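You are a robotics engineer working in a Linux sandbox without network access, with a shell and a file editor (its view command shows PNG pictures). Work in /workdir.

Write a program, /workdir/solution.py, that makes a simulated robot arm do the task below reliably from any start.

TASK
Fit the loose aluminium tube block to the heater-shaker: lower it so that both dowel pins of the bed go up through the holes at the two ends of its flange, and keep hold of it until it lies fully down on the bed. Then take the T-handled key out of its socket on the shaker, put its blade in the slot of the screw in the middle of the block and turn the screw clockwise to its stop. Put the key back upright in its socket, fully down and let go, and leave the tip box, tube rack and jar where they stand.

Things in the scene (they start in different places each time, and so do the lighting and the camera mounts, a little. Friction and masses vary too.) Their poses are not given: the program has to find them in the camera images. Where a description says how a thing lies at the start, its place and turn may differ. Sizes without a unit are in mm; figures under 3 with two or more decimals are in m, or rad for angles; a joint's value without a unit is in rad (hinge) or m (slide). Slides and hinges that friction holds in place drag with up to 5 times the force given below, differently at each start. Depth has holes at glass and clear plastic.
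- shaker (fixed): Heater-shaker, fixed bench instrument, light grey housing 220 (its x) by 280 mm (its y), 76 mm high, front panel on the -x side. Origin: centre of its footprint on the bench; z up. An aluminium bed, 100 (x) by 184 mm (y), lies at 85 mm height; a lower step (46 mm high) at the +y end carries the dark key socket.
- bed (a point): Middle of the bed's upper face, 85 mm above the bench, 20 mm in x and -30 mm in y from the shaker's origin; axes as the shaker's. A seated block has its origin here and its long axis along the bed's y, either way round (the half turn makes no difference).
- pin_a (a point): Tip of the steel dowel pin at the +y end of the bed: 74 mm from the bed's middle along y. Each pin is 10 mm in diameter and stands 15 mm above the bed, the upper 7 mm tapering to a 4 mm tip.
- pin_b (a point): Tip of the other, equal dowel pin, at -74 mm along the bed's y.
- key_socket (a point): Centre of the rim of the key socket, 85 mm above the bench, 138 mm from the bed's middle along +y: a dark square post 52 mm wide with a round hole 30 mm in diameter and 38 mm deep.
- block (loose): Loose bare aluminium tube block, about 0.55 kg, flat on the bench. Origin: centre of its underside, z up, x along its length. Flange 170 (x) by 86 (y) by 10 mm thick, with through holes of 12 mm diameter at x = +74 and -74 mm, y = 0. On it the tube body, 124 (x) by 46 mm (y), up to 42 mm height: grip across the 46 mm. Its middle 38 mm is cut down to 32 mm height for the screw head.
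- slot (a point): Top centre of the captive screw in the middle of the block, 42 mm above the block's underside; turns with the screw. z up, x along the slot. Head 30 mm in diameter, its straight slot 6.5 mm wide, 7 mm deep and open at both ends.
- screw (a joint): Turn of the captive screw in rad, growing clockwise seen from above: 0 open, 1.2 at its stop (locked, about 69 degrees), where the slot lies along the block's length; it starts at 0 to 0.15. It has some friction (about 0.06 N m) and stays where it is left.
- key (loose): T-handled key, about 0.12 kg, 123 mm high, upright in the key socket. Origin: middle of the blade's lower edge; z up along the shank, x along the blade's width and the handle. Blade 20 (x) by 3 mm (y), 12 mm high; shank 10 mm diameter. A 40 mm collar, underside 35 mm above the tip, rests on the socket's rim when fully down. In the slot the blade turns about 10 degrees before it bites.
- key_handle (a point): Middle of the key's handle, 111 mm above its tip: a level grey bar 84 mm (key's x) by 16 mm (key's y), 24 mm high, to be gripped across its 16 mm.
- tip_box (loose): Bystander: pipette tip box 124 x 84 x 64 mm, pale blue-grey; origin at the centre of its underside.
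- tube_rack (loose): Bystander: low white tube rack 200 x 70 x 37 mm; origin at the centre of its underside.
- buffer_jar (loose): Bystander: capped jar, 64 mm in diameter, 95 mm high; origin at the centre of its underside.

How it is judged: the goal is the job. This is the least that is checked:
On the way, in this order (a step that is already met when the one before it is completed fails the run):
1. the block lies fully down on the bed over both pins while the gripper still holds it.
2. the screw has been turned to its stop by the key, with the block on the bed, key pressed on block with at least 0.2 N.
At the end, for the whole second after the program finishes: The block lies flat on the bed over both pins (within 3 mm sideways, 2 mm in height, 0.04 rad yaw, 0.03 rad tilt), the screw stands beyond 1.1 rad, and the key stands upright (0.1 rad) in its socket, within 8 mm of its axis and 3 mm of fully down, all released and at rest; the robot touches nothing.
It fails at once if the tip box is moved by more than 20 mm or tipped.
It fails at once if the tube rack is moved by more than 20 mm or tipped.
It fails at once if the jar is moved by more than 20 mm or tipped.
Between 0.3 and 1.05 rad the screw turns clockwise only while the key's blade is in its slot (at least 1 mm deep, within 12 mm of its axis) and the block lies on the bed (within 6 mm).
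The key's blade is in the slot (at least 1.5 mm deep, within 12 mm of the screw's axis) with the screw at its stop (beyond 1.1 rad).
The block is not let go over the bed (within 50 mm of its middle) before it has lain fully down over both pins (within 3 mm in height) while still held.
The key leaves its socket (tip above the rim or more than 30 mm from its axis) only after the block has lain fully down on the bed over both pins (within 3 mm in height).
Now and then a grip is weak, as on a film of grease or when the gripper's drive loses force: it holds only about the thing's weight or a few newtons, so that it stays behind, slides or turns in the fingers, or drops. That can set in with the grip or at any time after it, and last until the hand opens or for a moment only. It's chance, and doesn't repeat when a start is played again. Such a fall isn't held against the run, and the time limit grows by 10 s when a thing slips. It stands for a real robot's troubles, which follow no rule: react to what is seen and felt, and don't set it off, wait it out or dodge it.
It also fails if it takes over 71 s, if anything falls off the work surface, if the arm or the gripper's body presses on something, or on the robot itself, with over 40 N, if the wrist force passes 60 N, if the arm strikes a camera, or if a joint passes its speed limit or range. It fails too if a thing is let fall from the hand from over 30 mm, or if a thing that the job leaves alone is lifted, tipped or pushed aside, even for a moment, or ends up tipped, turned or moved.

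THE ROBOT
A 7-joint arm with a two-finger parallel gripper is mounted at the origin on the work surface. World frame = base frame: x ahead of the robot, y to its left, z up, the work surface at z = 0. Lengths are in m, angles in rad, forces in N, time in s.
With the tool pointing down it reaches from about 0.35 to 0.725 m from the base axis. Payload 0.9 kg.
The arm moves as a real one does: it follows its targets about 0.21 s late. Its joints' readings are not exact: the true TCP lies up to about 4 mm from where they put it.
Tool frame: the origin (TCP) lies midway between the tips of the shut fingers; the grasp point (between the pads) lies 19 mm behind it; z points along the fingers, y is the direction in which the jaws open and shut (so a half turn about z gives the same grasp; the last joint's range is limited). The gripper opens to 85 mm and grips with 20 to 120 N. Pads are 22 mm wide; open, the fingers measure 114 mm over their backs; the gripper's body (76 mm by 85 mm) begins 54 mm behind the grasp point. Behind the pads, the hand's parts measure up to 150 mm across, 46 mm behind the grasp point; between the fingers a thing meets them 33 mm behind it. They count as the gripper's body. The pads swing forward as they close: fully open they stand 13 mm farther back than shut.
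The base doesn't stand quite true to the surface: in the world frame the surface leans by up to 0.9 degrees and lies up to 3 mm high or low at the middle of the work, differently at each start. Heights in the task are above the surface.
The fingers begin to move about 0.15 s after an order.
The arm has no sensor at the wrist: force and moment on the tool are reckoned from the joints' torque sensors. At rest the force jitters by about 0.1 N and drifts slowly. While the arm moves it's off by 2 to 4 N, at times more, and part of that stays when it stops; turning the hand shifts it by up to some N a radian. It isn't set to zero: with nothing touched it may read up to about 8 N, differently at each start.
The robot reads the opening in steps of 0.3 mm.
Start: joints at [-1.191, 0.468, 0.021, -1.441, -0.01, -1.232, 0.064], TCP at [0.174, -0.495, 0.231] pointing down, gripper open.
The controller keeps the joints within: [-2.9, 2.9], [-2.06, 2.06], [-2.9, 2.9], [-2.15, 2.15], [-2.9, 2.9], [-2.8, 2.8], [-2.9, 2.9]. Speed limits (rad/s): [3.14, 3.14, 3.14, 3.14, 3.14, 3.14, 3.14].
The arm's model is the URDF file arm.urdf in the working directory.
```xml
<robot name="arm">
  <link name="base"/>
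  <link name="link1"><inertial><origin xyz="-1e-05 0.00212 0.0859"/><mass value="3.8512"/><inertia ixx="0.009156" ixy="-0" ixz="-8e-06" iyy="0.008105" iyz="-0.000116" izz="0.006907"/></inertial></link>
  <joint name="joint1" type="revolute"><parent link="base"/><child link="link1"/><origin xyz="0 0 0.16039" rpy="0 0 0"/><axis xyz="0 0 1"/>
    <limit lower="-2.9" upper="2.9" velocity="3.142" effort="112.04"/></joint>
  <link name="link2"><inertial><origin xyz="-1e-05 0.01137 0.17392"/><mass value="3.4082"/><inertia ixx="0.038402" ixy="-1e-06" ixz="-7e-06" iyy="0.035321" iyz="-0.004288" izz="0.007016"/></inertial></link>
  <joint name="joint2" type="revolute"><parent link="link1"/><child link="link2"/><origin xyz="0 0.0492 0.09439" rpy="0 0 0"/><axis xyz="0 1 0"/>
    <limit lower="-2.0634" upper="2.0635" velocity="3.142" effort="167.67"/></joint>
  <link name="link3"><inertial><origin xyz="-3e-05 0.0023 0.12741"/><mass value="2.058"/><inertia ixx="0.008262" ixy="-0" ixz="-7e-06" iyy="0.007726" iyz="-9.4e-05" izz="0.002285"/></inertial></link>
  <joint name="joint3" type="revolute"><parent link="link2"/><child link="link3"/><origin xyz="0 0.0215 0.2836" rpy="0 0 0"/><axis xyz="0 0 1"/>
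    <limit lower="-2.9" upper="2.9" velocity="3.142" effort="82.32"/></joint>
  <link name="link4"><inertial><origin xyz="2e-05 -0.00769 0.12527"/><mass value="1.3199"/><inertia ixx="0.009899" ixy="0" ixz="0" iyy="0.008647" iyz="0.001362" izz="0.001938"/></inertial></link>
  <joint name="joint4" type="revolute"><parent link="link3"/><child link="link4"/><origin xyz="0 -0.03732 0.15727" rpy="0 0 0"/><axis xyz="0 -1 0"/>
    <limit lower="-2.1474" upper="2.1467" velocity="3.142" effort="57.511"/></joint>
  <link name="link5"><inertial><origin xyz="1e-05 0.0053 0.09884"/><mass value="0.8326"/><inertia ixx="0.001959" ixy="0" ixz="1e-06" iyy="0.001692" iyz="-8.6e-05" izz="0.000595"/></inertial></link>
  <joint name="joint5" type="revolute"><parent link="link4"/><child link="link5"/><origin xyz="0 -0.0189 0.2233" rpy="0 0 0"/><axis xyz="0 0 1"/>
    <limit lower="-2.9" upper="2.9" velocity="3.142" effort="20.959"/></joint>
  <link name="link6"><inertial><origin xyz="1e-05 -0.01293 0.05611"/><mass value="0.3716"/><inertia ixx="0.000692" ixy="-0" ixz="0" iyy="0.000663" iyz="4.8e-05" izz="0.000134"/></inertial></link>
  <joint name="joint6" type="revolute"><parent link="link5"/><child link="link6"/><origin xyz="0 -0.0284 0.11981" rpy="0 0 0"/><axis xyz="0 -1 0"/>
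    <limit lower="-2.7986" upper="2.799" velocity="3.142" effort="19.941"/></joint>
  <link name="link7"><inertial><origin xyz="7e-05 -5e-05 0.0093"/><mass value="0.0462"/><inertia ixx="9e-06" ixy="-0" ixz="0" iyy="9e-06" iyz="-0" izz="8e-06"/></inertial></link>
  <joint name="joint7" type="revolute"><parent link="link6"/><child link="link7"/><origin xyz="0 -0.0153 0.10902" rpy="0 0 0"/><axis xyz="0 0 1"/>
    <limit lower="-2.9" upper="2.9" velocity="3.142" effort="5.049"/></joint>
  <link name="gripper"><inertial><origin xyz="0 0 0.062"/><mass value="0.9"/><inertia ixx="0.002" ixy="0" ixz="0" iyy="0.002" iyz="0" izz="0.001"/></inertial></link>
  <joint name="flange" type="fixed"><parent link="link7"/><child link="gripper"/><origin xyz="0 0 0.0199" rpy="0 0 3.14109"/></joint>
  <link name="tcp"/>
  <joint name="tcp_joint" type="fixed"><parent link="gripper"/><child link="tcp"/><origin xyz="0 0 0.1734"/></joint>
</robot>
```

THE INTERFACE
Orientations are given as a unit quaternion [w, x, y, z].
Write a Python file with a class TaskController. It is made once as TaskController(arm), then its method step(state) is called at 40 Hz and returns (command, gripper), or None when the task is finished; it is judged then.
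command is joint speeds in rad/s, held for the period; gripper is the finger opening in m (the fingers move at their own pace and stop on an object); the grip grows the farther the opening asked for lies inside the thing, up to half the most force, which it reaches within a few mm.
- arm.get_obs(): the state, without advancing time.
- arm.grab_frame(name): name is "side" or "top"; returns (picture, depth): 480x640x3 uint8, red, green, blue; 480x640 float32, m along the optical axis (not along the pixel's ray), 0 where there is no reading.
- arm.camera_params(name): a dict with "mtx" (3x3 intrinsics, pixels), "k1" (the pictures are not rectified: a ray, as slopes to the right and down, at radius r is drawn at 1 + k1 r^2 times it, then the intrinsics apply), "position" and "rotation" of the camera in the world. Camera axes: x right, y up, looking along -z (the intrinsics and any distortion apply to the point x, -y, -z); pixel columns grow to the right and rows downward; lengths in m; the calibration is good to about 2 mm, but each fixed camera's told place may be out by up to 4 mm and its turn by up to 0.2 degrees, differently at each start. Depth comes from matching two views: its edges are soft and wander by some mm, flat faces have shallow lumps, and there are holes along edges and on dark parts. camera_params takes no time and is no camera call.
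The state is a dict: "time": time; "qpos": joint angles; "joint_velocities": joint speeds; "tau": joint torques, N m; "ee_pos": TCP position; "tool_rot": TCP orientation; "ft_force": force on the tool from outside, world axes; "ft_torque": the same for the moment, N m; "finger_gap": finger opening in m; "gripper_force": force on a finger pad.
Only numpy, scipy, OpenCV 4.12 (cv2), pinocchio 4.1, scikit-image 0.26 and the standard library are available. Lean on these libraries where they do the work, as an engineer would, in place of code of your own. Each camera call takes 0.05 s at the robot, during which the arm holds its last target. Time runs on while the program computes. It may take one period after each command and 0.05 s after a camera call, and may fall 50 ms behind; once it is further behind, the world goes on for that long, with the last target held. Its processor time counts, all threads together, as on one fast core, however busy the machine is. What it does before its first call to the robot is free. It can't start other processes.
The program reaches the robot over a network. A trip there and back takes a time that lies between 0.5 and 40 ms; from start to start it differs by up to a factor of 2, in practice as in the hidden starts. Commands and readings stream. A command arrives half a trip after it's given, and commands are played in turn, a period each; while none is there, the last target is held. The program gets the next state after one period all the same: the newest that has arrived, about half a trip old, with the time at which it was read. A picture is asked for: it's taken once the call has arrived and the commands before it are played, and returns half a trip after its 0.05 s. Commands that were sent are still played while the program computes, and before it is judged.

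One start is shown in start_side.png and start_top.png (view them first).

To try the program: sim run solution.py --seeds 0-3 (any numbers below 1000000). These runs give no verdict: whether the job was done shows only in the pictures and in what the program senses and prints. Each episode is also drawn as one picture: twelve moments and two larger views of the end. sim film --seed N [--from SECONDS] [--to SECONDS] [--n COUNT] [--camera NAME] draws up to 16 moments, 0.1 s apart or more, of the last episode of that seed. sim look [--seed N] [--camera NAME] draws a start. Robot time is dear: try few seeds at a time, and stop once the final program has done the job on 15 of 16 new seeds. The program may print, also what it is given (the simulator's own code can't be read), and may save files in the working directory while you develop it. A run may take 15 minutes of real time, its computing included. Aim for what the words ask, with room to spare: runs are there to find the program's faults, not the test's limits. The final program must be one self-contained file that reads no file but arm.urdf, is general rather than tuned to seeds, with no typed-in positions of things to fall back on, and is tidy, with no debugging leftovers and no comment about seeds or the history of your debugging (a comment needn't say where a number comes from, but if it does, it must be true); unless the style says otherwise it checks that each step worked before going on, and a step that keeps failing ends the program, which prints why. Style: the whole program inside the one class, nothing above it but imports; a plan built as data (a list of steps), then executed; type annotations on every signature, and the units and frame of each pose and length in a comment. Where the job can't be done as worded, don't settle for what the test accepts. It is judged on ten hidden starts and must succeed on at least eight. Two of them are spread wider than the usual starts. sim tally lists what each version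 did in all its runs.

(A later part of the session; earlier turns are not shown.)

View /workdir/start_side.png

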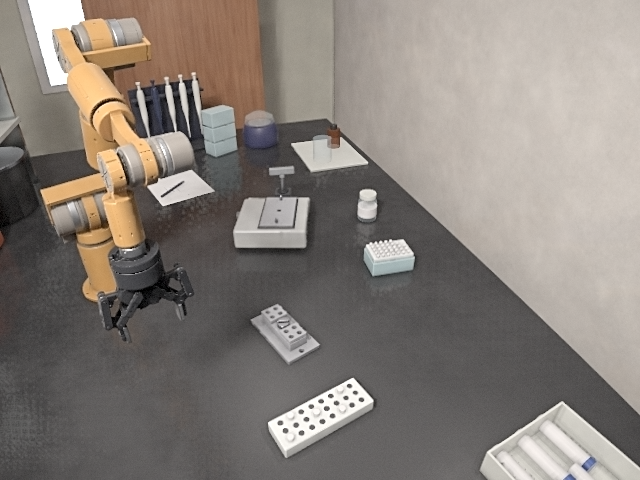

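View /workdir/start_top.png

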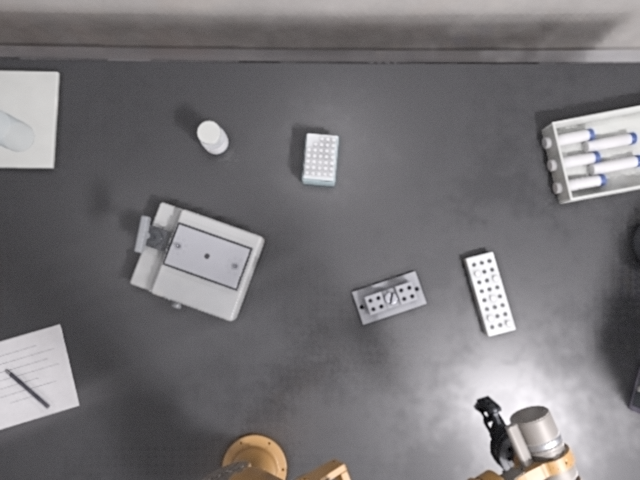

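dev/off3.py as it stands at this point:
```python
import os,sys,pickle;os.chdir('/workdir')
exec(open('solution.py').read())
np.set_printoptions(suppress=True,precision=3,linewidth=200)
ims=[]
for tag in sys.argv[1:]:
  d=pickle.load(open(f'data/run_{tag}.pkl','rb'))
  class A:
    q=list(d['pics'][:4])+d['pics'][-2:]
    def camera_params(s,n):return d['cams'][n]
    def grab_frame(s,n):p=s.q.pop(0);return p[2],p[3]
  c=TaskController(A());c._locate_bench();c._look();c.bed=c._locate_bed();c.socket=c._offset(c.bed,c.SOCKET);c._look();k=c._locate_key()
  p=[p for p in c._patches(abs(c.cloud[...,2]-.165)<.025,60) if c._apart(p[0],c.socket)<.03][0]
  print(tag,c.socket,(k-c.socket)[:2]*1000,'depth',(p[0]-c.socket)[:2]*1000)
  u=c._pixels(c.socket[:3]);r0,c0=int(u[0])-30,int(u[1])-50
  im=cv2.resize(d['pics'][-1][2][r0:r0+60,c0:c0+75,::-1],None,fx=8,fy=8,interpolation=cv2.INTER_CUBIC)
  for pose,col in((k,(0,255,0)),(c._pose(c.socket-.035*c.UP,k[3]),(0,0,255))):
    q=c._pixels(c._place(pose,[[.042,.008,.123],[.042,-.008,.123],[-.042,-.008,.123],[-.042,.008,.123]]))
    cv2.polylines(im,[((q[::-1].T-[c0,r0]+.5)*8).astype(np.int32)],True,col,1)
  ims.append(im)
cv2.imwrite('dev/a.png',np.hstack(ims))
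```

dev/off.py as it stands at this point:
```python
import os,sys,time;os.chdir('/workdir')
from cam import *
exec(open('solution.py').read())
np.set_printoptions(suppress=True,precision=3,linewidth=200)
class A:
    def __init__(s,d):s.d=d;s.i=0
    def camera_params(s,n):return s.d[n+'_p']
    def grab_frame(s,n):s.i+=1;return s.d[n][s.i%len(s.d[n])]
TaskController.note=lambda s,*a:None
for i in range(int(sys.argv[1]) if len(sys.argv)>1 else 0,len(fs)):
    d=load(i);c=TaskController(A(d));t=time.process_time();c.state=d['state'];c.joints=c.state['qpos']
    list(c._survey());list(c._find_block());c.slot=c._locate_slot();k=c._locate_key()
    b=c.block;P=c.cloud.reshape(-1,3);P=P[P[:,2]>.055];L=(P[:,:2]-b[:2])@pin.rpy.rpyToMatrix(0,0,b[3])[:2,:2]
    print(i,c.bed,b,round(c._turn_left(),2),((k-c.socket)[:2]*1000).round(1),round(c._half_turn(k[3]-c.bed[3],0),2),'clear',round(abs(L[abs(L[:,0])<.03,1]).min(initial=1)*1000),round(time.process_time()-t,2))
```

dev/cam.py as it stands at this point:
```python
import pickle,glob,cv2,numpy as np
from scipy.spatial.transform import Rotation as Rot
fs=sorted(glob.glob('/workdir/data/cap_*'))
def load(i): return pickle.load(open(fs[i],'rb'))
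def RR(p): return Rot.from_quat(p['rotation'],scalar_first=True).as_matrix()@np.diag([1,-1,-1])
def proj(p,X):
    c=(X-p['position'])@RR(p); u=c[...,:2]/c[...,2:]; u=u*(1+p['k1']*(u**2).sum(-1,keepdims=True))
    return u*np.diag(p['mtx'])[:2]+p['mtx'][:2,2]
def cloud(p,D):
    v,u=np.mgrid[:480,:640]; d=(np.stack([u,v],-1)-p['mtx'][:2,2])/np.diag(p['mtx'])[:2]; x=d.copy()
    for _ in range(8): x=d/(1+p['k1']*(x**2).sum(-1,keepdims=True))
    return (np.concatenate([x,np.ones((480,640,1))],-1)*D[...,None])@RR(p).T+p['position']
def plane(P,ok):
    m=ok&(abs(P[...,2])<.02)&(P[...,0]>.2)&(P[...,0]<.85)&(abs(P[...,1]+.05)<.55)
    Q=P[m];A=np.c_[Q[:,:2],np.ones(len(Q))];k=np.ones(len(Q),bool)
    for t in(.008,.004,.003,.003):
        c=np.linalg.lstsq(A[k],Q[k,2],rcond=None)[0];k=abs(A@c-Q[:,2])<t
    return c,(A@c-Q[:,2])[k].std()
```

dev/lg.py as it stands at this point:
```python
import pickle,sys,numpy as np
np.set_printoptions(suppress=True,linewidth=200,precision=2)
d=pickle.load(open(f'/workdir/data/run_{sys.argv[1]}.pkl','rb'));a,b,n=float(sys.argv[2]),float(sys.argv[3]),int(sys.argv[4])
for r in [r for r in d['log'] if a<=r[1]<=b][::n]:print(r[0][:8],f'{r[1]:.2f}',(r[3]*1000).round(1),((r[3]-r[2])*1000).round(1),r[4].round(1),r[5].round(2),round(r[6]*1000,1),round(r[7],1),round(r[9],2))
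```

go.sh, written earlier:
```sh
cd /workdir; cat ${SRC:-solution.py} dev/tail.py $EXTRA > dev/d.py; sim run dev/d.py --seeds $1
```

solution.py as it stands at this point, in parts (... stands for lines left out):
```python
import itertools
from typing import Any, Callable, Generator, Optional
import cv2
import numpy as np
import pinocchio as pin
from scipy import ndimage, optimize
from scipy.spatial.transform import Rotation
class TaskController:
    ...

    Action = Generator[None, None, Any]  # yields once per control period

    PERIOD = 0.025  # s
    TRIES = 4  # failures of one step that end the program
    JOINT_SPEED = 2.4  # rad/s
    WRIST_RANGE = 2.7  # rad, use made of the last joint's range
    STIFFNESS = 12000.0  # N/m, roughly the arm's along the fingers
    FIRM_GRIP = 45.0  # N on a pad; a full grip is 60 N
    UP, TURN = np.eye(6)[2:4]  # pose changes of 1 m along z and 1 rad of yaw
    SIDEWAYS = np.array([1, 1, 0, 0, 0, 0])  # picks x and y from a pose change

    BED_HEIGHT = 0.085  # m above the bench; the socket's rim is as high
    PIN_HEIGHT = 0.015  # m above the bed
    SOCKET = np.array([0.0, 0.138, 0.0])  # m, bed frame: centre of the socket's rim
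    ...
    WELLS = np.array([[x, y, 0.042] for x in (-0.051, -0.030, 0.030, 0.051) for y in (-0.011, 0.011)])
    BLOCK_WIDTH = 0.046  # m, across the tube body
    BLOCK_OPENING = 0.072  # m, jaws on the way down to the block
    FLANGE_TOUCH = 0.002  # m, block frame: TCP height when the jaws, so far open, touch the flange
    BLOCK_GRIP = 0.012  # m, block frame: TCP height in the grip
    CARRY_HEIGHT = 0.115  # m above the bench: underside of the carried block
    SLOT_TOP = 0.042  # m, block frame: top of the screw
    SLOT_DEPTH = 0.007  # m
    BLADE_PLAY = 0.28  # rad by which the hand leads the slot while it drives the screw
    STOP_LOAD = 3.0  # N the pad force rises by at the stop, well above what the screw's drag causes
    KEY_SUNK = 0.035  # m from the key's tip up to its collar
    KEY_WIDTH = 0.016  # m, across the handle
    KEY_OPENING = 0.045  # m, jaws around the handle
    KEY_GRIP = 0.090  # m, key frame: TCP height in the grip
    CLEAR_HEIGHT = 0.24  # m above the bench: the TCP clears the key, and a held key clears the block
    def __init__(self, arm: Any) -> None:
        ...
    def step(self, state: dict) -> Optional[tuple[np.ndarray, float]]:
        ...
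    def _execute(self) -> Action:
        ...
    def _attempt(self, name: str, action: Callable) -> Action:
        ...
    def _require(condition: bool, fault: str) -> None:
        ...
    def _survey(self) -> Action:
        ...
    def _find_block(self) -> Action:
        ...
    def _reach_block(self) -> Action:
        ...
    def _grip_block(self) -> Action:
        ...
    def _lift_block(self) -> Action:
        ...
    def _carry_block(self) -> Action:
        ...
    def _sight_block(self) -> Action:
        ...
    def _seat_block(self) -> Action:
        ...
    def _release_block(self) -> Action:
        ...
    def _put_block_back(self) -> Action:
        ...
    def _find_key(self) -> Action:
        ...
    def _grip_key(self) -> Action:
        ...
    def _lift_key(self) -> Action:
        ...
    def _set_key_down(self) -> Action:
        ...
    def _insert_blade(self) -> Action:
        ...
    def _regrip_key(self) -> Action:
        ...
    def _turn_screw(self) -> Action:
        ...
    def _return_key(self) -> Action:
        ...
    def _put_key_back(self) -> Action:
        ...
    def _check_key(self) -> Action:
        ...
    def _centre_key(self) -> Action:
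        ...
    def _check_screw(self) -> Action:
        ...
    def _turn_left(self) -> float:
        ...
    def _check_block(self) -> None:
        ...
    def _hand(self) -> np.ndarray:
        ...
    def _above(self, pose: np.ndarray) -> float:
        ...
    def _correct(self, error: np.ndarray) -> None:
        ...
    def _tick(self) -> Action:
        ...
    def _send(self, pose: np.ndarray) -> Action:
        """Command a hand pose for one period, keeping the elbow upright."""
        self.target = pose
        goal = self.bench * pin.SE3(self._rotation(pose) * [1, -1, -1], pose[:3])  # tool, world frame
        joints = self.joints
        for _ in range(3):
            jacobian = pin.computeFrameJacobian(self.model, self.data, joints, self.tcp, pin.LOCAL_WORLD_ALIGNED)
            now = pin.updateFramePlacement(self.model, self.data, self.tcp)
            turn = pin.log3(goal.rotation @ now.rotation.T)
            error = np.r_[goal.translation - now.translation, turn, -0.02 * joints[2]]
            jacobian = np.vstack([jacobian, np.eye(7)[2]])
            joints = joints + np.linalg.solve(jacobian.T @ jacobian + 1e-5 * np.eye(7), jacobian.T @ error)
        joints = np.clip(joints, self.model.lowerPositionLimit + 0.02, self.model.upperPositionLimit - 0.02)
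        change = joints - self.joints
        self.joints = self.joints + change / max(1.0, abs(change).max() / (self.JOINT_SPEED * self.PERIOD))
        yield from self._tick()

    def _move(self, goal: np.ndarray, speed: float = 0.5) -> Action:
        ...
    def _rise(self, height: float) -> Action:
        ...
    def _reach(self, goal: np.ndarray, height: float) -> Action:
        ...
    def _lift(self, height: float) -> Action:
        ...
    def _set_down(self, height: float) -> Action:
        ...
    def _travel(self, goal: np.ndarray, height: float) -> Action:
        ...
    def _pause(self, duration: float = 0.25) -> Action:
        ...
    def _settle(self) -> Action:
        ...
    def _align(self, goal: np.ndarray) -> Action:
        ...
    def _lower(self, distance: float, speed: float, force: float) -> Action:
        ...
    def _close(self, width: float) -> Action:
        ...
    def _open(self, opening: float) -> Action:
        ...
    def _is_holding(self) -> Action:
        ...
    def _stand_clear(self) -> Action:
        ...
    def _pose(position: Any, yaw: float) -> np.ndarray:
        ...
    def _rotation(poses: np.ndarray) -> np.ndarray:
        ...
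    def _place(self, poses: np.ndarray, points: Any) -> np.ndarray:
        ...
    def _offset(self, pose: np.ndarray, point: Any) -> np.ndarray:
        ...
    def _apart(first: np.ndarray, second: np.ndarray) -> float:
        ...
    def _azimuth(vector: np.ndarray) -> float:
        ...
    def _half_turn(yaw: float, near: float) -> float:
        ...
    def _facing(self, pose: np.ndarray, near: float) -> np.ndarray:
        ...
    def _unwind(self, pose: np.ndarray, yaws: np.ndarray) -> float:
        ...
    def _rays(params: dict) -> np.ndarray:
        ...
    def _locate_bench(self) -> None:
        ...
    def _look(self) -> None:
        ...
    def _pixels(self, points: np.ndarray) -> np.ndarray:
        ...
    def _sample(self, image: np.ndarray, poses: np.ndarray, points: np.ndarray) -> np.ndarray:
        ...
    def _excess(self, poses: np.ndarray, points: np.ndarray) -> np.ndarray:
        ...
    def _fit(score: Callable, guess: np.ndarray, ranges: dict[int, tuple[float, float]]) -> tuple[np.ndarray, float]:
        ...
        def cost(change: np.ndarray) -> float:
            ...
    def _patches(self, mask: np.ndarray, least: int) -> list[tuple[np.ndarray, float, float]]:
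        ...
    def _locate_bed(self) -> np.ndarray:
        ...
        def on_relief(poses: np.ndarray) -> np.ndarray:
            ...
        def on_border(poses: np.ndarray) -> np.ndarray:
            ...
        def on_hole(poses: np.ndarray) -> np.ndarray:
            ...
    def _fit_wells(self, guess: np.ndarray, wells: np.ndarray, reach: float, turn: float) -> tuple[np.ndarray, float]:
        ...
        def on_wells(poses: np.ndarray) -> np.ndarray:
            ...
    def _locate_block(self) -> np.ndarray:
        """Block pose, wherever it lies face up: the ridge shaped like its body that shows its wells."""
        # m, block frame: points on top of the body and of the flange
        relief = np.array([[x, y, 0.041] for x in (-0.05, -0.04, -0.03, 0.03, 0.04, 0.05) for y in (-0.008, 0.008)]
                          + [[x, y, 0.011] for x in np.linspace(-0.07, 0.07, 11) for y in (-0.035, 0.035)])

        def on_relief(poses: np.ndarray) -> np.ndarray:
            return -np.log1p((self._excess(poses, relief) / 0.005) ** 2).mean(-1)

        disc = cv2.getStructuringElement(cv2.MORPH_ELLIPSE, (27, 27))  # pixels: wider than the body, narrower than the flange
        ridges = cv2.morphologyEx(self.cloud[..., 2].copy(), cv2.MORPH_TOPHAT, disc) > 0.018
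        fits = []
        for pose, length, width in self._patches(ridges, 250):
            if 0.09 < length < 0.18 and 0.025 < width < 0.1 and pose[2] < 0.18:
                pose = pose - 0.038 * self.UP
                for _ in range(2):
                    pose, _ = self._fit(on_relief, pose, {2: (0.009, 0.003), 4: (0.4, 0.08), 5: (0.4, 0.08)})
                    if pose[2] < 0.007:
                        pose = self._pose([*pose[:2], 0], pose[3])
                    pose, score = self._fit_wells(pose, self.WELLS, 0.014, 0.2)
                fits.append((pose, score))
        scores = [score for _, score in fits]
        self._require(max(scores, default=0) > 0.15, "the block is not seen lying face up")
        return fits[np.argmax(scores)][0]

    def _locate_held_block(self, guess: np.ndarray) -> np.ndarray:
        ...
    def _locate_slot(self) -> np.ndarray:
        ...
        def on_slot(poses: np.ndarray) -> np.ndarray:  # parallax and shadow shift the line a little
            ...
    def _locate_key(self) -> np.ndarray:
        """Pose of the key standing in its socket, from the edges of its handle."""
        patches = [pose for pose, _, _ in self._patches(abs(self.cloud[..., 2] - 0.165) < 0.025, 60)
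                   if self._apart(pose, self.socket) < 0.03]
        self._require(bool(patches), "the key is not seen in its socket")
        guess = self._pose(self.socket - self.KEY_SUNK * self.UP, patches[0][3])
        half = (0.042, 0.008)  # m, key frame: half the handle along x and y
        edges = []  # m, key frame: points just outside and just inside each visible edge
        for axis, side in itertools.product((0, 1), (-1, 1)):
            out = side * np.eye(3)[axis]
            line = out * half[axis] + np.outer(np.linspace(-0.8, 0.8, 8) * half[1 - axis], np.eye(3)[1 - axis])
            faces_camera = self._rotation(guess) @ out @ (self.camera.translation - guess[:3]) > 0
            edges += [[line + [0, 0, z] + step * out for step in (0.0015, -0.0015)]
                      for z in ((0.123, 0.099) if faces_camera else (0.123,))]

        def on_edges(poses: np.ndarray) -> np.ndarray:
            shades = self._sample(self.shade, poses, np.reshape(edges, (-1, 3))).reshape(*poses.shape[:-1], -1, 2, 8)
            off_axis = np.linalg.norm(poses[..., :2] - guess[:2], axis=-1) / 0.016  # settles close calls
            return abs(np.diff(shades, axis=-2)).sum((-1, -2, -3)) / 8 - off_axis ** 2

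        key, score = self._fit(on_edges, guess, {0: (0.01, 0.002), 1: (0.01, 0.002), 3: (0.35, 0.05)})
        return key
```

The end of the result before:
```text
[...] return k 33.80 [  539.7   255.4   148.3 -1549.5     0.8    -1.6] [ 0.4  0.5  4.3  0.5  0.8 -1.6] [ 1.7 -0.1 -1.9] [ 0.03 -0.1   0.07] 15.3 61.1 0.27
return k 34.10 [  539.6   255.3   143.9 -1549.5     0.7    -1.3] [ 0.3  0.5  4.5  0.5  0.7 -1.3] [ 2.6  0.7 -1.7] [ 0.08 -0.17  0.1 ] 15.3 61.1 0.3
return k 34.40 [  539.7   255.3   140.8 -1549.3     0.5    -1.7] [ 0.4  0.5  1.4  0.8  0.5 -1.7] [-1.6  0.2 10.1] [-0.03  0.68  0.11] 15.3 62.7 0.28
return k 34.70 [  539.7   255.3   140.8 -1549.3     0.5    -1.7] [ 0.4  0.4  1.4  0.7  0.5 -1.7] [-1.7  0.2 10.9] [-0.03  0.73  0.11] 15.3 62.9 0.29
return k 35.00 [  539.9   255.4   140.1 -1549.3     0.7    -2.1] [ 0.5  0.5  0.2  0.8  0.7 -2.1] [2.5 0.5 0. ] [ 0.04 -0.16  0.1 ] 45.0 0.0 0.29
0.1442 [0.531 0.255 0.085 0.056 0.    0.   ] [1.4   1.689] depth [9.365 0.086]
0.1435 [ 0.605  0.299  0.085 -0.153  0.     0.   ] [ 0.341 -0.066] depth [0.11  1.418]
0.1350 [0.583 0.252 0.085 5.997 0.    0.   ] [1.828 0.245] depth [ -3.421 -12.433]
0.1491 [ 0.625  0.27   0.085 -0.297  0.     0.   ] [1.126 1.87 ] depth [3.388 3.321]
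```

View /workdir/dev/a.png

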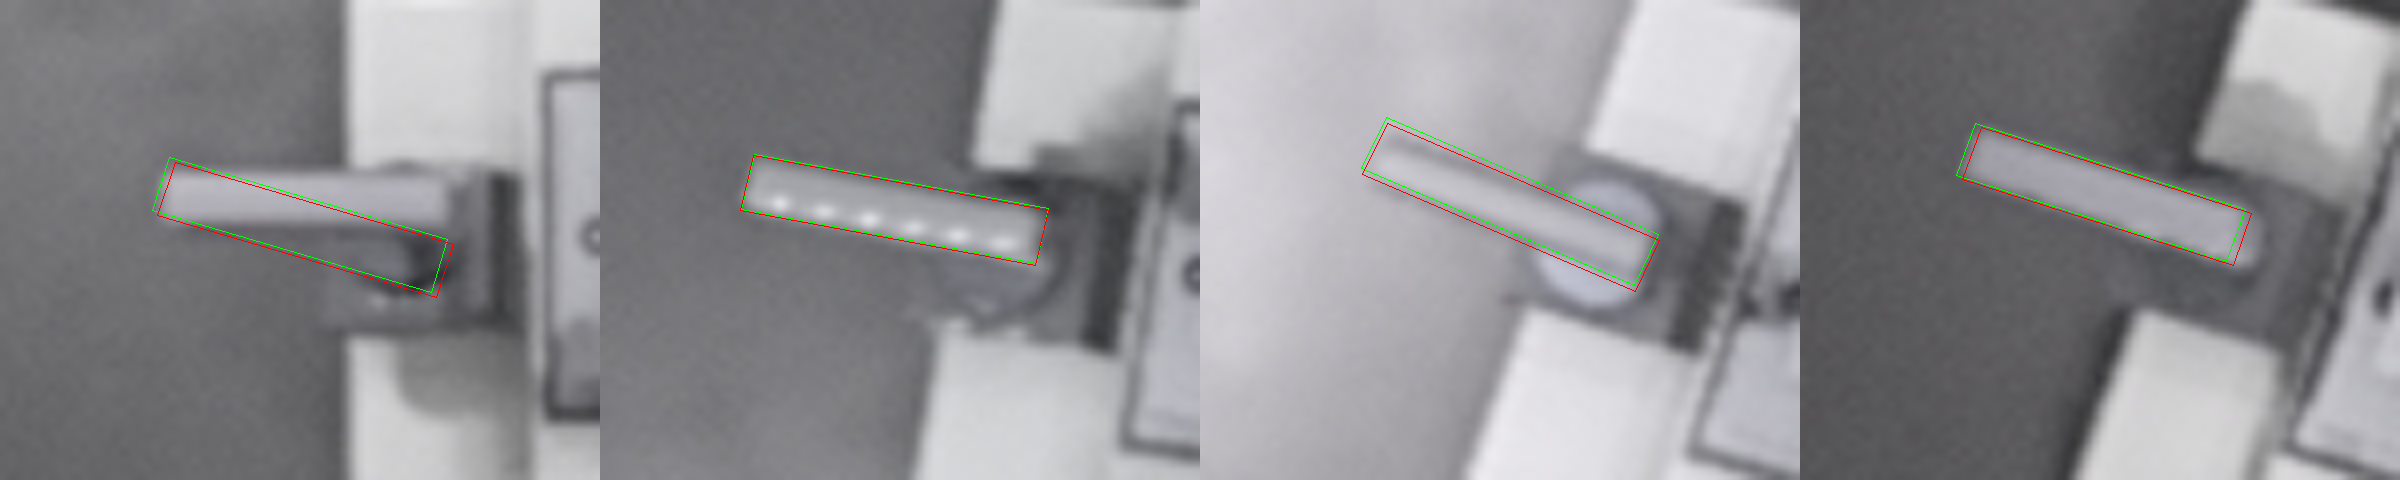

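```bash
cd /workdir; python - <<'E'
s=open('solution.py').read()
i=s.index("        half = (0.042, 0.008)")
s=s[:i]+'''        half = (0.042, 0.008)  # m, key frame: half the handle along x and y
        edges, steps = [], []  # m, key frame: points on the handle's visible edges, and a short step across each
        for axis, side in itertools.product((0, 1), (-1, 1)):
            out, along = side * np.eye(3)[axis], np.eye(3)[1 - axis]
            faces_camera = self._rotation(guess) @ out @ (self.camera.translation - guess[:3]) > 0
            heights = (0.123, 0.099) if faces_camera else (0.123,)  # m, key frame: the handle's top and underside
            for z, share in itertools.product(heights, np.linspace(-0.8, 0.8, (5, 14)[axis])):
                edges.append(half[axis] * out + share * half[1 - axis] * along + [0, 0, z])
                steps.append(0.0015 * out)
        edges, steps = np.array(edges), np.array(steps)
        top = np.array([[x, y, 0.123] for x in np.linspace(-0.037, 0.037, 9) for y in (-0.004, 0.004)])  # m, key frame

        def on_handle(poses: np.ndarray) -> np.ndarray:  # contrast all along the edges, and an even top
            contrast = self._sample(self.shade, poses, edges + steps) - self._sample(self.shade, poses, edges - steps)
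            return np.sqrt(abs(contrast)).mean(-1) - self._sample(self.shade, poses, top).std(-1)

        return self._fit(on_handle, guess, {0: (0.012, 0.002), 1: (0.012, 0.002), 3: (0.35, 0.05)})[0]
'''
open('solution.py','w').write(s)
E
python dev/off3.py 0.1442 0.1435 0.1350 0.1491 0.1599 0.1386; python dev/off.py | sed 's/.*\] \(.*\[.*\].*\) clear.* \(.*\)/\1 \2/' | column -c 200
```

View /workdir/dev/a.png

```text
0.1442 [0.531 0.255 0.085 0.056 0.    0.   ] [10.354  1.906] depth [9.365 0.086]
0.1435 [ 0.605  0.299  0.085 -0.153  0.     0.   ] [-0.079 -0.156] depth [0.11  1.418]
0.1350 [0.583 0.252 0.085 5.997 0.    0.   ] [0.16  1.353] depth [ -3.421 -12.433]
0.1491 [ 0.625  0.27   0.085 -0.297  0.     0.   ] [1.177 1.866] depth [3.388 3.321]
0.1599 [ 0.611  0.248  0.085 -0.339  0.     0.   ] [-0.743  1.111] depth [-0.585 -0.744]
0.1386 [0.527 0.319 0.085 0.315 0.    0.   ] [ 0.691 -0.381] depth [ 3.23  -0.334]
bash: column: command not found
```

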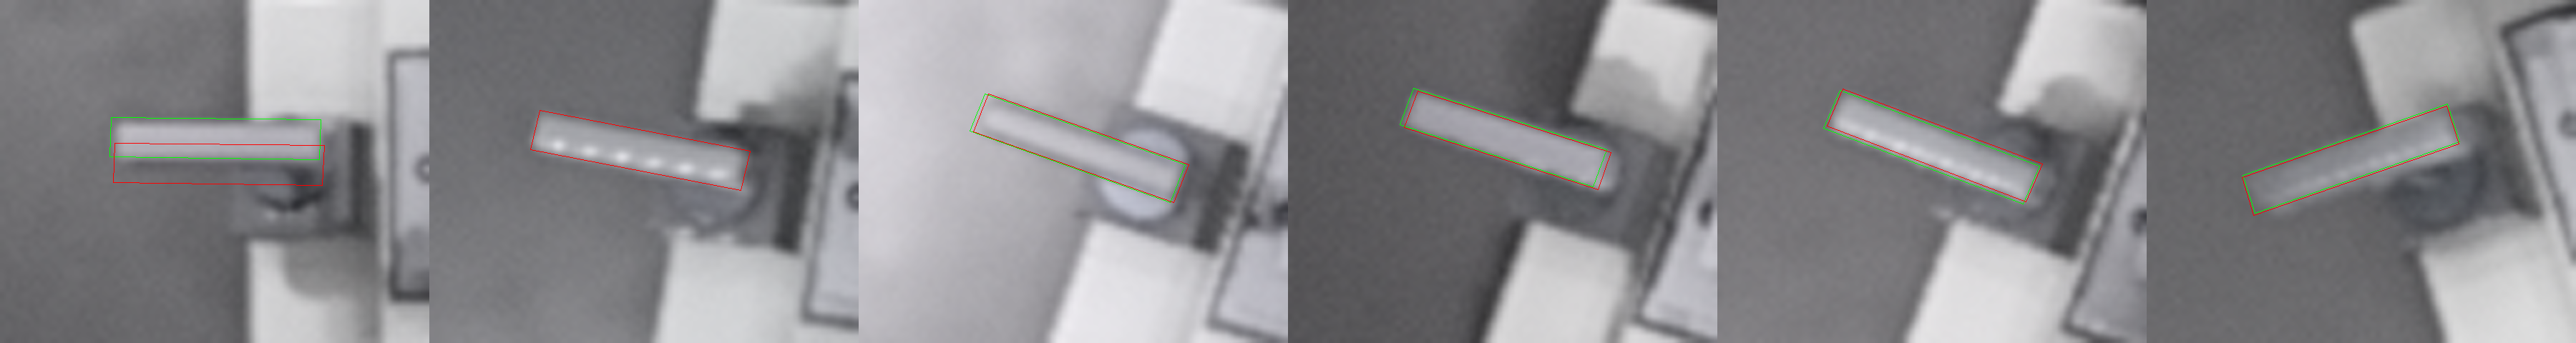

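```bash
cd /workdir; cat > dev/off4.py <<'E'
import os,sys,time;os.chdir('/workdir')
from cam import *
exec(open('solution.py').read())
class A:
    def __init__(s,d):s.d=d;s.i=0
    def camera_params(s,n):return s.d[n+'_p']
    def grab_frame(s,n):s.i+=1;return s.d[n][s.i%len(s.d[n])]
ims=[];O=[]
for i in range(52):
    d=load(i);c=TaskController(A(d));c.state=d['state'];c.joints=c.state['qpos'];list(c._survey());t=time.process_time();k=c._locate_key();t=time.process_time()-t
    O.append((k-c.socket)[:2]*1000)
    u=c._pixels(c.socket[:3]);r0,c0=int(u[0])-28,int(u[1])-42
    im=cv2.resize(d['top'][0][0][r0:r0+50,c0:c0+50,::-1],None,fx=4,fy=4,interpolation=cv2.INTER_CUBIC)
    q=c._pixels(c._place(k,[[.042,.008,.123],[.042,-.008,.123],[-.042,-.008,.123],[-.042,.008,.123]]))
    cv2.polylines(im,[((q[::-1].T-[c0,r0]+.5)*4).astype(np.int32)],True,(0,255,0),1);ims.append(im)
O=np.array(O);print(O.mean(0),O.std(0),np.sort(np.linalg.norm(O,axis=1))[-6:],t)
ims+=[ims[0]*0]*2
cv2.imwrite('dev/a.png',np.vstack([np.hstack(ims[i:i+9]) for i in range(0,54,9)]))
E
python dev/off4.py; sed -n '/def _locate_bed/,/def _locate_slot/p' solution.py | awk 'length>120'
```

View /workdir/dev/a.png

```text
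[-0.13275579 -0.39528924] [1.12512617 1.51747922] [2.88978063 3.06979569 3.24639792 3.43687055 3.7147005  5.29143707] 0.04900311699999982
        z = np.select([outside, (abs(x) < 0.05) & (abs(y) < 0.092), y < 0.105, abs(x) < 0.026], [-0.085, 0, -0.009, 0], -0.039)
        border = np.array([[side * 0.052, along, -0.005] for side in (-1, 1) for along in np.linspace(-0.085, 0.085, 12)]
                          + [[along, side * 0.094, -0.005] for side in (-1, 1) for along in np.linspace(-0.04, 0.04, 8)])
        pose, _ = self._fit(on_wells, guess, {0: (reach, 0.002), 1: (reach, 0.002)} | ({3: (turn, 0.04)} if turn else {}))
        disc = cv2.getStructuringElement(cv2.MORPH_ELLIPSE, (27, 27))  # pixels: wider than the body, narrower than the flange
```

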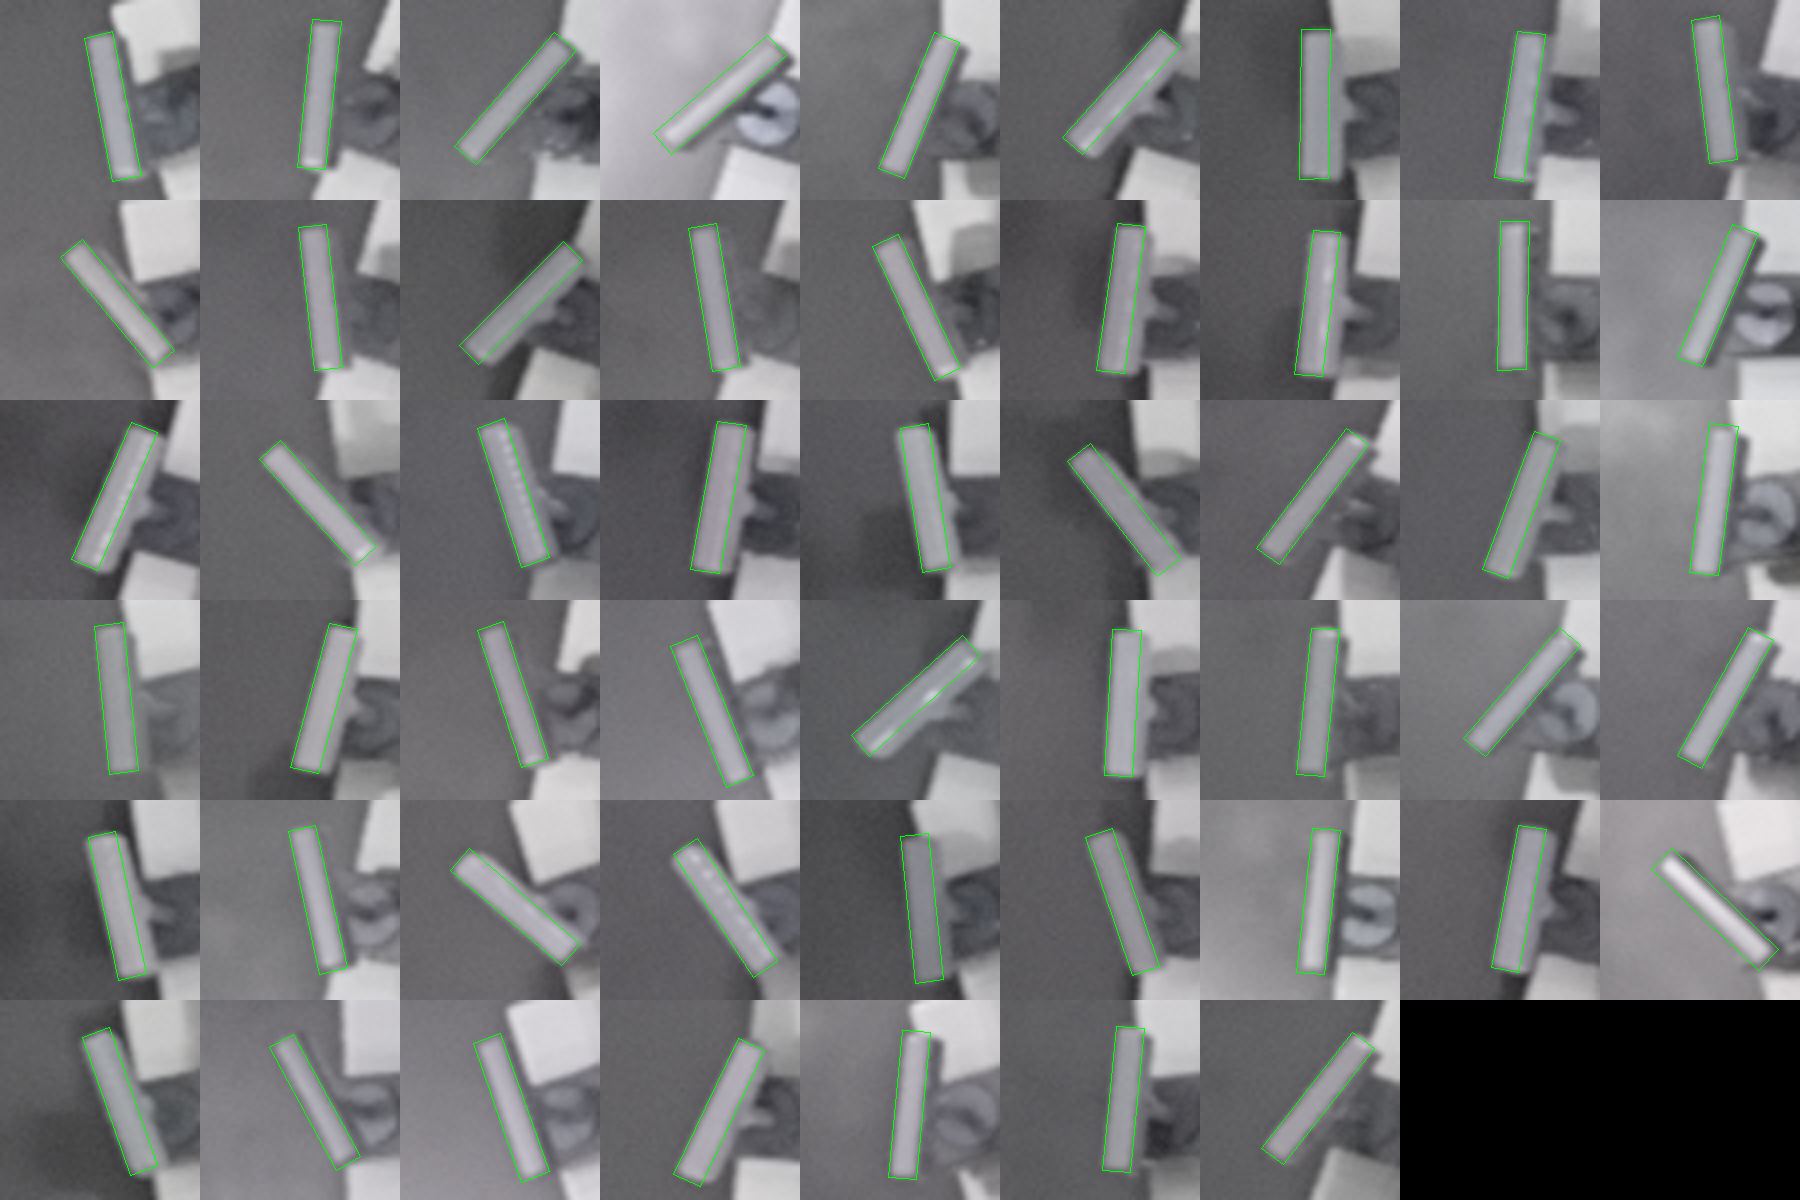

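```bash
cd /workdir; cat > dev/ik.py <<'E'
import os;os.chdir('/workdir')
from cam import *
exec(open('solution.py').read())
d=load(0)
class A:
    def camera_params(s,n):return d[n+'_p']
np.set_printoptions(suppress=True,precision=3,linewidth=200)
for r,z0,z1 in((.69,.14,.24),(.72,.14,.24),(.735,.14,.24),(.75,.14,.24),(.73,.0,.23),(.40,0,.13),(.37,0,.13)):
    c=TaskController(A());c.state=d['state'];c.joints=c.state['qpos'];c.bench=pin.SE3.Identity();c.target=c._pose([0,0,0],-1.2);c.target=c._hand()
    def go(g):
        e=v=a=0;p=c.joints;pv=0
        for _ in g:
            w=(c.joints-p)/.025;v=max(v,abs(w).max());a=max(a,abs(w-pv).max());pv=w;p=c.joints
            pin.framesForwardKinematics(c.model,c.data,c.joints);e=max(e,np.linalg.norm(c.data.oMf[c.tcp].translation-c.target[:3]))
        return round(e*1000,1),round(v,2),round(a,2),round(c.joints[3],2)
    go(c._move(c._pose([.5,.1,.24],0)))
    P=lambda z:c._pose([r*np.cos(.4),r*np.sin(.4),z],0)
    print(r,go(c._move(P(z1))),go(c._move(P(z0),.3)),go(c._rise(z1)),go(c._move(c._pose([.55,.1,.24],0))))
E
python dev/ik.py
```

```text
0.69 (np.float64(0.0), np.float64(1.38), np.float64(0.23), np.float64(-0.62)) (np.float64(0.0), np.float64(0.61), np.float64(0.11), np.float64(-0.86)) (np.float64(0.0), np.float64(0.61), np.float64(0.11), np.float64(-0.62)) (np.float64(0.0), np.float64(1.2), np.float64(0.21), np.float64(-1.3))
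0.72 (np.float64(0.0), np.float64(1.83), np.float64(0.46), np.float64(-0.31)) (np.float64(0.0), np.float64(0.84), np.float64(0.2), np.float64(-0.65)) (np.float64(0.0), np.float64(0.84), np.float64(0.2), np.float64(-0.31)) (np.float64(0.0), np.float64(1.69), np.float64(0.42), np.float64(-1.3))
0.735 (np.float64(5.9), np.float64(2.4), np.float64(4.8), np.float64(-0.06)) (np.float64(6.1), np.float64(2.4), np.float64(4.8), np.float64(-0.52)) (np.float64(7.3), np.float64(2.4), np.float64(4.8), np.float64(-0.07)) (np.float64(9.4), np.float64(2.4), np.float64(4.8), np.float64(-1.3))
0.75 (np.float64(24.4), np.float64(2.4), np.float64(4.8), np.float64(-0.18)) (np.float64(24.5), np.float64(2.4), np.float64(4.8), np.float64(-0.34)) (np.float64(27.9), np.float64(2.4), np.float64(4.8), np.float64(-0.15)) (np.float64(26.9), np.float64(2.4), np.float64(4.8), np.float64(-1.3))
0.73 (np.float64(0.0), np.float64(2.0), np.float64(0.66), np.float64(-0.19)) (np.float64(0.0), np.float64(0.92), np.float64(0.22), np.float64(-0.75)) (np.float64(0.0), np.float64(0.92), np.float64(0.22), np.float64(-0.19)) (np.float64(0.0), np.float64(1.88), np.float64(0.62), np.float64(-1.3))
0.4 (np.float64(0.0), np.float64(0.91), np.float64(0.12), np.float64(-1.98)) (np.float64(0.0), np.float64(0.79), np.float64(0.1), np.float64(-2.09)) (np.float64(0.0), np.float64(0.79), np.float64(0.1), np.float64(-1.98)) (np.float64(0.0), np.float64(1.09), np.float64(0.14), np.float64(-1.3))
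0.37 (np.float64(0.0), np.float64(1.0), np.float64(0.12), np.float64(-2.07)) (np.float64(35.1), np.float64(0.85), np.float64(0.19), np.float64(-2.13)) (np.float64(35.0), np.float64(0.85), np.float64(0.19), np.float64(-2.07)) (np.float64(0.0), np.float64(1.16), np.float64(0.14), np.float64(-1.3))
```

```bash
cd /workdir; python - <<'E'
s=open('solution.py').read()
def rep(a,b):
    global s
    assert s.count(a)==1,a
    s=s.replace(a,b)
rep('''pose[:3])  # tool, world frame
''','''pose[:3])  # tool, world frame
        stretch = goal.act(self.WRIST) - self.SHOULDER  # m, world frame
        goal.translation = goal.translation - stretch * max(1 - self.REACH / np.linalg.norm(stretch), 0)
''')
rep('keeping the elbow upright."""','keeping the elbow upright and bent."""')
rep("    STIFFNESS =","""    SHOULDER = np.array([0.0, 0.0, 0.255])  # m, world frame
    WRIST = np.array([0.0, 0.0, -0.302])  # m, tool frame
    REACH = 0.777  # m from shoulder to wrist with the elbow still slightly bent
    STIFFNESS =""")
rep('''        z = np.select([outside, (abs(x) < 0.05) & (abs(y) < 0.092), y < 0.105, abs(x) < 0.026], [-0.085, 0, -0.009, 0], -0.039)
        border = np.array([[side * 0.052, along, -0.005] for side in (-1, 1) for along in np.linspace(-0.085, 0.085, 12)]
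                          + [[along, side * 0.094, -0.005] for side in (-1, 1) for along in np.linspace(-0.04, 0.04, 8)])
''','''        plate, housing, post = (abs(x) < 0.05) & (abs(y) < 0.092), y < 0.105, abs(x) < 0.026
        z = np.select([outside, plate, housing, post], [-0.085, 0, -0.009, 0], -0.039)
        border = np.array([[side * 0.052, at, -0.005] for side in (-1, 1) for at in np.linspace(-0.085, 0.085, 12)]
                          + [[at, side * 0.094, -0.005] for side in (-1, 1) for at in np.linspace(-0.04, 0.04, 8)])
''')
rep('''        pose, _ = self._fit(on_wells, guess, {0: (reach, 0.002), 1: (reach, 0.002)} | ({3: (turn, 0.04)} if turn else {}))
''','''        ranges = {0: (reach, 0.002), 1: (reach, 0.002)} | ({3: (turn, 0.04)} if turn else {})
        pose, _ = self._fit(on_wells, guess, ranges)
''')
rep("  # pixels: wider than the body, narrower than the flange","  # pixels: fits the flange, not the body")
rep("                    if pose[2] < 0.007:\n","                    if pose[2] < 0.007:  # m: flat on the bench\n")
rep("and pose[2] < 0.18:","and pose[2] < 0.18:  # m")
open('solution.py','w').write(s)
E
python dev/ik.py | sed 's/np.float64//g'; awk 'length>120' solution.py
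echo '{"0.1442":[["turn screw",0,"socket",[0.0085,0,0]]]}' > dev/inj2.json
EXTRA="dev/inj2.py" sh dev/go.sh 3,122,135,138 | grep -v '^    \['
```

```text
0.69 ((0.0), (1.38), (0.23), (-0.62)) ((0.0), (0.61), (0.11), (-0.86)) ((0.0), (0.61), (0.11), (-0.62)) ((0.0), (1.2), (0.21), (-1.3))
0.72 ((0.0), (1.83), (0.46), (-0.31)) ((0.0), (0.84), (0.2), (-0.65)) ((0.0), (0.84), (0.2), (-0.31)) ((0.0), (1.69), (0.42), (-1.3))
0.735 ((12.0), (2.4), (1.4), (-0.28)) ((11.9), (1.21), (0.83), (-0.52)) ((12.0), (1.21), (0.83), (-0.28)) ((11.7), (2.4), (2.4), (-1.3))
0.75 ((26.0), (2.4), (1.59), (-0.28)) ((25.9), (0.69), (0.48), (-0.34)) ((26.0), (0.69), (0.48), (-0.28)) ((25.7), (2.4), (2.37), (-1.3))
0.73 ((3.8), (2.0), (1.33), (-0.28)) ((3.7), (0.92), (0.73), (-0.75)) ((3.8), (0.92), (0.73), (-0.28)) ((3.4), (1.88), (1.02), (-1.3))
0.4 ((0.0), (0.91), (0.12), (-1.98)) ((0.0), (0.79), (0.1), (-2.09)) ((0.0), (0.79), (0.1), (-1.98)) ((0.0), (1.09), (0.14), (-1.3))
0.37 ((0.0), (1.0), (0.12), (-2.07)) ((35.1), (0.85), (0.19), (-2.13)) ((35.0), (0.85), (0.19), (-2.07)) ((0.0), (1.16), (0.14), (-1.3))
seed 3: ran (50.73 s, 0.28 s of it while the program computed)
  peaks (forces smoothed over 0.04 s; joint_speed as a share of its limit): {'wrist_N': 23.8, 'joint_speed': 0.63}
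  printed:
       INJECT socket [0.0085, 0, 0] 25.475
    36.8 s: 'check key' failed: the key is off the socket's axis
    36.8 s: 'recovery from check key' failed: the key is not seen in its socket
    36.8 s: 'recovery from check key' failed: the key is not seen in its socket
    Done after 49.4 s. Seen at the end: block 0.9 mm from the bed's middle, slot -0.02 rad from its stop, key 2.5 mm from the socket's axis.
    saved 0.1442
seed 122: ran (39.16 s, 0.28 s of it while the program computed)
  peaks (forces smoothed over 0.04 s; joint_speed as a share of its limit): {'wrist_N': 23.43, 'joint_speed': 0.54}
  printed:
    Done after 37.8 s. Seen at the end: block 0.8 mm from the bed's middle, slot 0.01 rad from its stop, key 2.9 mm from the socket's axis.
    saved 0.1305
seed 135: ran (40.03 s, 0.29 s of it while the program computed)
  peaks (forces smoothed over 0.04 s; joint_speed as a share of its limit): {'wrist_N': 21.95, 'joint_speed': 0.54}
  printed:
    30.9 s: 'turn screw' failed: no stop was felt
    Done after 38.7 s. Seen at the end: block 1.0 mm from the bed's middle, slot -0.00 rad from its stop, key 1.9 mm from the socket's axis.
    saved 0.1277
seed 138: ran (38.67 s, 0.22 s of it while the program computed)
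  peaks (forces smoothed over 0.04 s; joint_speed as a share of its limit): {'wrist_N': 21.97, 'joint_speed': 0.54}
  printed:
    Done after 37.3 s. Seen at the end: block 1.0 mm from the bed's middle, slot -0.01 rad from its stop, key 3.5 mm from the socket's axis.
    saved 0.1512
seed 3 drawn, picture: /workdir/pics/film_82_3.png
seed 122 drawn, picture: /workdir/pics/film_82_122.png
seed 135 drawn, picture: /workdir/pics/film_82_135.png
seed 138 drawn, picture: /workdir/pics/film_82_138.png
4 run
```

```bash
cd /workdir; python dev/lg.py 0.1277 26.3 30.6 7 | cut -c1-16,60-; cat > dev/off5.py <<'E'
import os,sys,pickle,glob;os.chdir('/workdir')
exec(open('solution.py').read())
np.set_printoptions(suppress=True,precision=0,linewidth=200)
ims=[]
for f in sorted(glob.glob('data/run_*')):
  d=pickle.load(open(f,'rb'))
  class A:
    q=list(d['pics'][:4])
    def camera_params(s,n):return d['cams'][n]
    def grab_frame(s,n):p=s.q.pop(0);return p[2],p[3]
  c=TaskController(A());c._locate_bench();c._look();c.bed=c._locate_bed();c.socket=c._offset(c.bed,c.SOCKET)
  P=[p for p in d['pics'] if p[0]>30];o=[]
  for a,b in zip(P[::2],P[1::2]):
    A.q=[a,b];c._look();m=(abs(c.cloud[...,2]-.165)<.025)&(np.linalg.norm(c.cloud[...,:2]-c.socket[:2],axis=-1)<.06)
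    o.append((int(m.sum()),int(cv2.morphologyEx(m.astype(np.uint8),cv2.MORPH_OPEN,np.ones((3,3))).sum())))
    if '1442' in f:
      u=c._pixels(c.socket[:3]);r0,c0=int(u[0])-25,int(u[1])-45
      h=cv2.applyColorMap(np.clip((1.28-a[3])/.2*255,0,255).astype(np.uint8),cv2.COLORMAP_TURBO);h[a[3]==0]=0
      ims.append(cv2.resize(h[r0:r0+50,c0:c0+65],None,fx=5,fy=5,interpolation=cv2.INTER_NEAREST))
  print(f,o)
cv2.imwrite('dev/a.png',np.hstack(ims))
E
python dev/off5.py
```

View /workdir/dev/a.png

```text
insert b 26.31 [-0.1  5.1 -0.2  0.  -1.5] [-3.9 -1.4 -3.2] [ 0.04 -0.09 -0.01] 15.3 60.7 -0.2
insert b 26.48 [-0.1  5.1 -0.2  0.  -1.5] [-3.9 -2.4 -5.1] [ 0.07 -0.11  0.  ] 15.3 60.7 -0.2
insert b 26.66 [-0.   1.5 -0.1  0.2 -2.4] [-4.1 -1.3  4.8] [ 0.01  0.4  -0.  ] 15.3 61.8 -0.21
insert b 26.83 [-0.   1.4 -0.1  0.2 -3.2] [-5.6 -1.5  8.7] [ 0.01  0.7  -0.01] 15.3 62.5 -0.21
turn scr 27.01 [  -0.    1.4 130.4   0.2  -3.2] [-5.6 -1.5  8.6] [ 0.01  0.52 -0.  ] 15.3 62.4 0.23
turn scr 27.18 [[  0.9  -0.1   1.4 184.8  -0.1  -3.6] [-4.9 -1.7  6.3] [ 0.06 -0.03  0.02] 15.3 62.3 0.25
turn scr 27.36 [[  1.   -0.2   1.4 199.2  -0.5  -3.6] [-4.6 -1.6  6.1] [-0.06 -0.02  0.09] 15.3 62.2 0.33
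turn scr 27.53 [[  1.   -0.3   1.4 202.9  -0.6  -3.7] [-3.6 -2.9  8.2] [-0.02  0.09  0.21] 15.3 62.1 0.45
turn scr 27.71 [[  1.   -0.3   1.4 203.6  -0.6  -3.6] [-5.6 -2.1  6. ] [0.05 0.09 0.21] 15.3 62.1 0.46
turn scr 27.88 [[  0.9  -0.3   1.4 203.8  -0.6  -3.6] [-5.1 -0.6  9.2] [0.11 0.2  0.2 ] 15.3 62.1 0.44
turn scr 28.06 [[  0.9  -0.2   1.4 203.8  -0.5  -3.6] [-4.3 -0.   7.7] [0.16 0.25 0.19] 15.3 62.1 0.45
turn scr 28.23 [[  0.9  -0.2   1.4 203.8  -0.5  -3.6] [-4.8  0.5  5.4] [0.21 0.28 0.2 ] 15.3 62.1 0.45
turn scr 28.41 [-3.6] [  0.9  -0.2   1.4 203.8  -0.5  -3.6] [-5.5 -0.4  7.1] [0.31 0.32 0.22] 15.3 62.2 0.47
turn scr 28.58 [-3.6] [  0.9  -0.2   1.4 176.4  -0.4  -3.6] [-3.1 -0.5  7. ] [0.4  0.37 0.2 ] 15.3 62.2 0.45
turn scr 28.76 [-3.6] [  0.9  -0.2   1.4 114.6  -0.4  -3.6] [-3.8 -0.1  6.1] [0.46 0.36 0.2 ] 15.3 62.2 0.44
turn scr 28.93 [-3.6] [ 0.9 -0.2  1.4 87.5 -0.4 -3.6] [-3.9 -0.1  7.5] [0.52 0.38 0.2 ] 15.3 62.2 0.42
turn scr 29.11 [-3.6] [ 0.9 -0.2  1.4 81.  -0.4 -3.6] [-5.2  0.2  7.9] [0.48 0.38 0.29] 15.3 62.1 0.53
turn scr 29.28 [-3.5] [ 0.9 -0.2  1.4 80.8 -0.5 -3.5] [-6.   1.8  6.2] [0.3  0.49 0.51] 15.3 62.1 0.75
turn scr 29.46 [-3.5] [ 0.9 -0.2  1.4 81.9 -0.5 -3.5] [-5.5 -1.2  7.9] [0.24 0.57 0.75] 15.3 62.3 1.0
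turn scr 29.63 [-3.5] [ 0.9 -0.2  1.4 83.2 -0.6 -3.5] [-5.6 -0.2  6.8] [0.02 0.64 0.97] 15.3 62.7 1.22
turn scr 29.81 [-3.4] [ 0.9 -0.3  1.4 84.4 -0.7 -3.4] [-5.4  0.   8.2] [-0.16  0.82  1.15] 15.3 63.4 1.4
turn scr 29.98 [-3.4] [ 0.9 -0.4  1.4 60.  -1.2 -3.4] [-6.6 -2.4  8.8] [-0.26  0.98  1.41] 15.3 64.8 1.67
turn scr 30.16 [-3.4] [   0.9   -0.4    1.4 -134.5   -1.3   -3.4] [-8.6 -0.6  7.4] [-0.28  1.    1.48] 15.3 65.7 1.21
turn scr 30.33 [-3.5] [   0.9   -0.5    1.4 -279.3   -1.3   -3.5] [-5.2 -1.3  7.7] [-0.4   0.85  0.69] 15.3 62.2 0.42
turn scr 30.51 [-3.7] [   1.    -0.6    1.4 -232.5   -1.6   -3.7] [-3.5 -2.   5.3] [-0.34  0.33  0.12] 15.3 62.1 -0.12
data/run_0.1277.pkl [(199, 192)]
data/run_0.1305.pkl [(122, 97)]
data/run_0.1350.pkl [(29, 12), (19, 0), (44, 16), (225, 216), (221, 211), (135, 118)]
data/run_0.1386.pkl [(205, 197), (194, 188)]
data/run_0.1435.pkl [(162, 159)]
data/run_0.1442.pkl [(146, 137), (116, 93), (112, 95), (142, 130), (200, 187)]
data/run_0.1491.pkl [(5, 0), (15, 0), (34, 33), (171, 166), (191, 186), (150, 143)]
data/run_0.1512.pkl [(175, 170)]
data/run_0.1599.pkl [(138, 129), (151, 133)]
```

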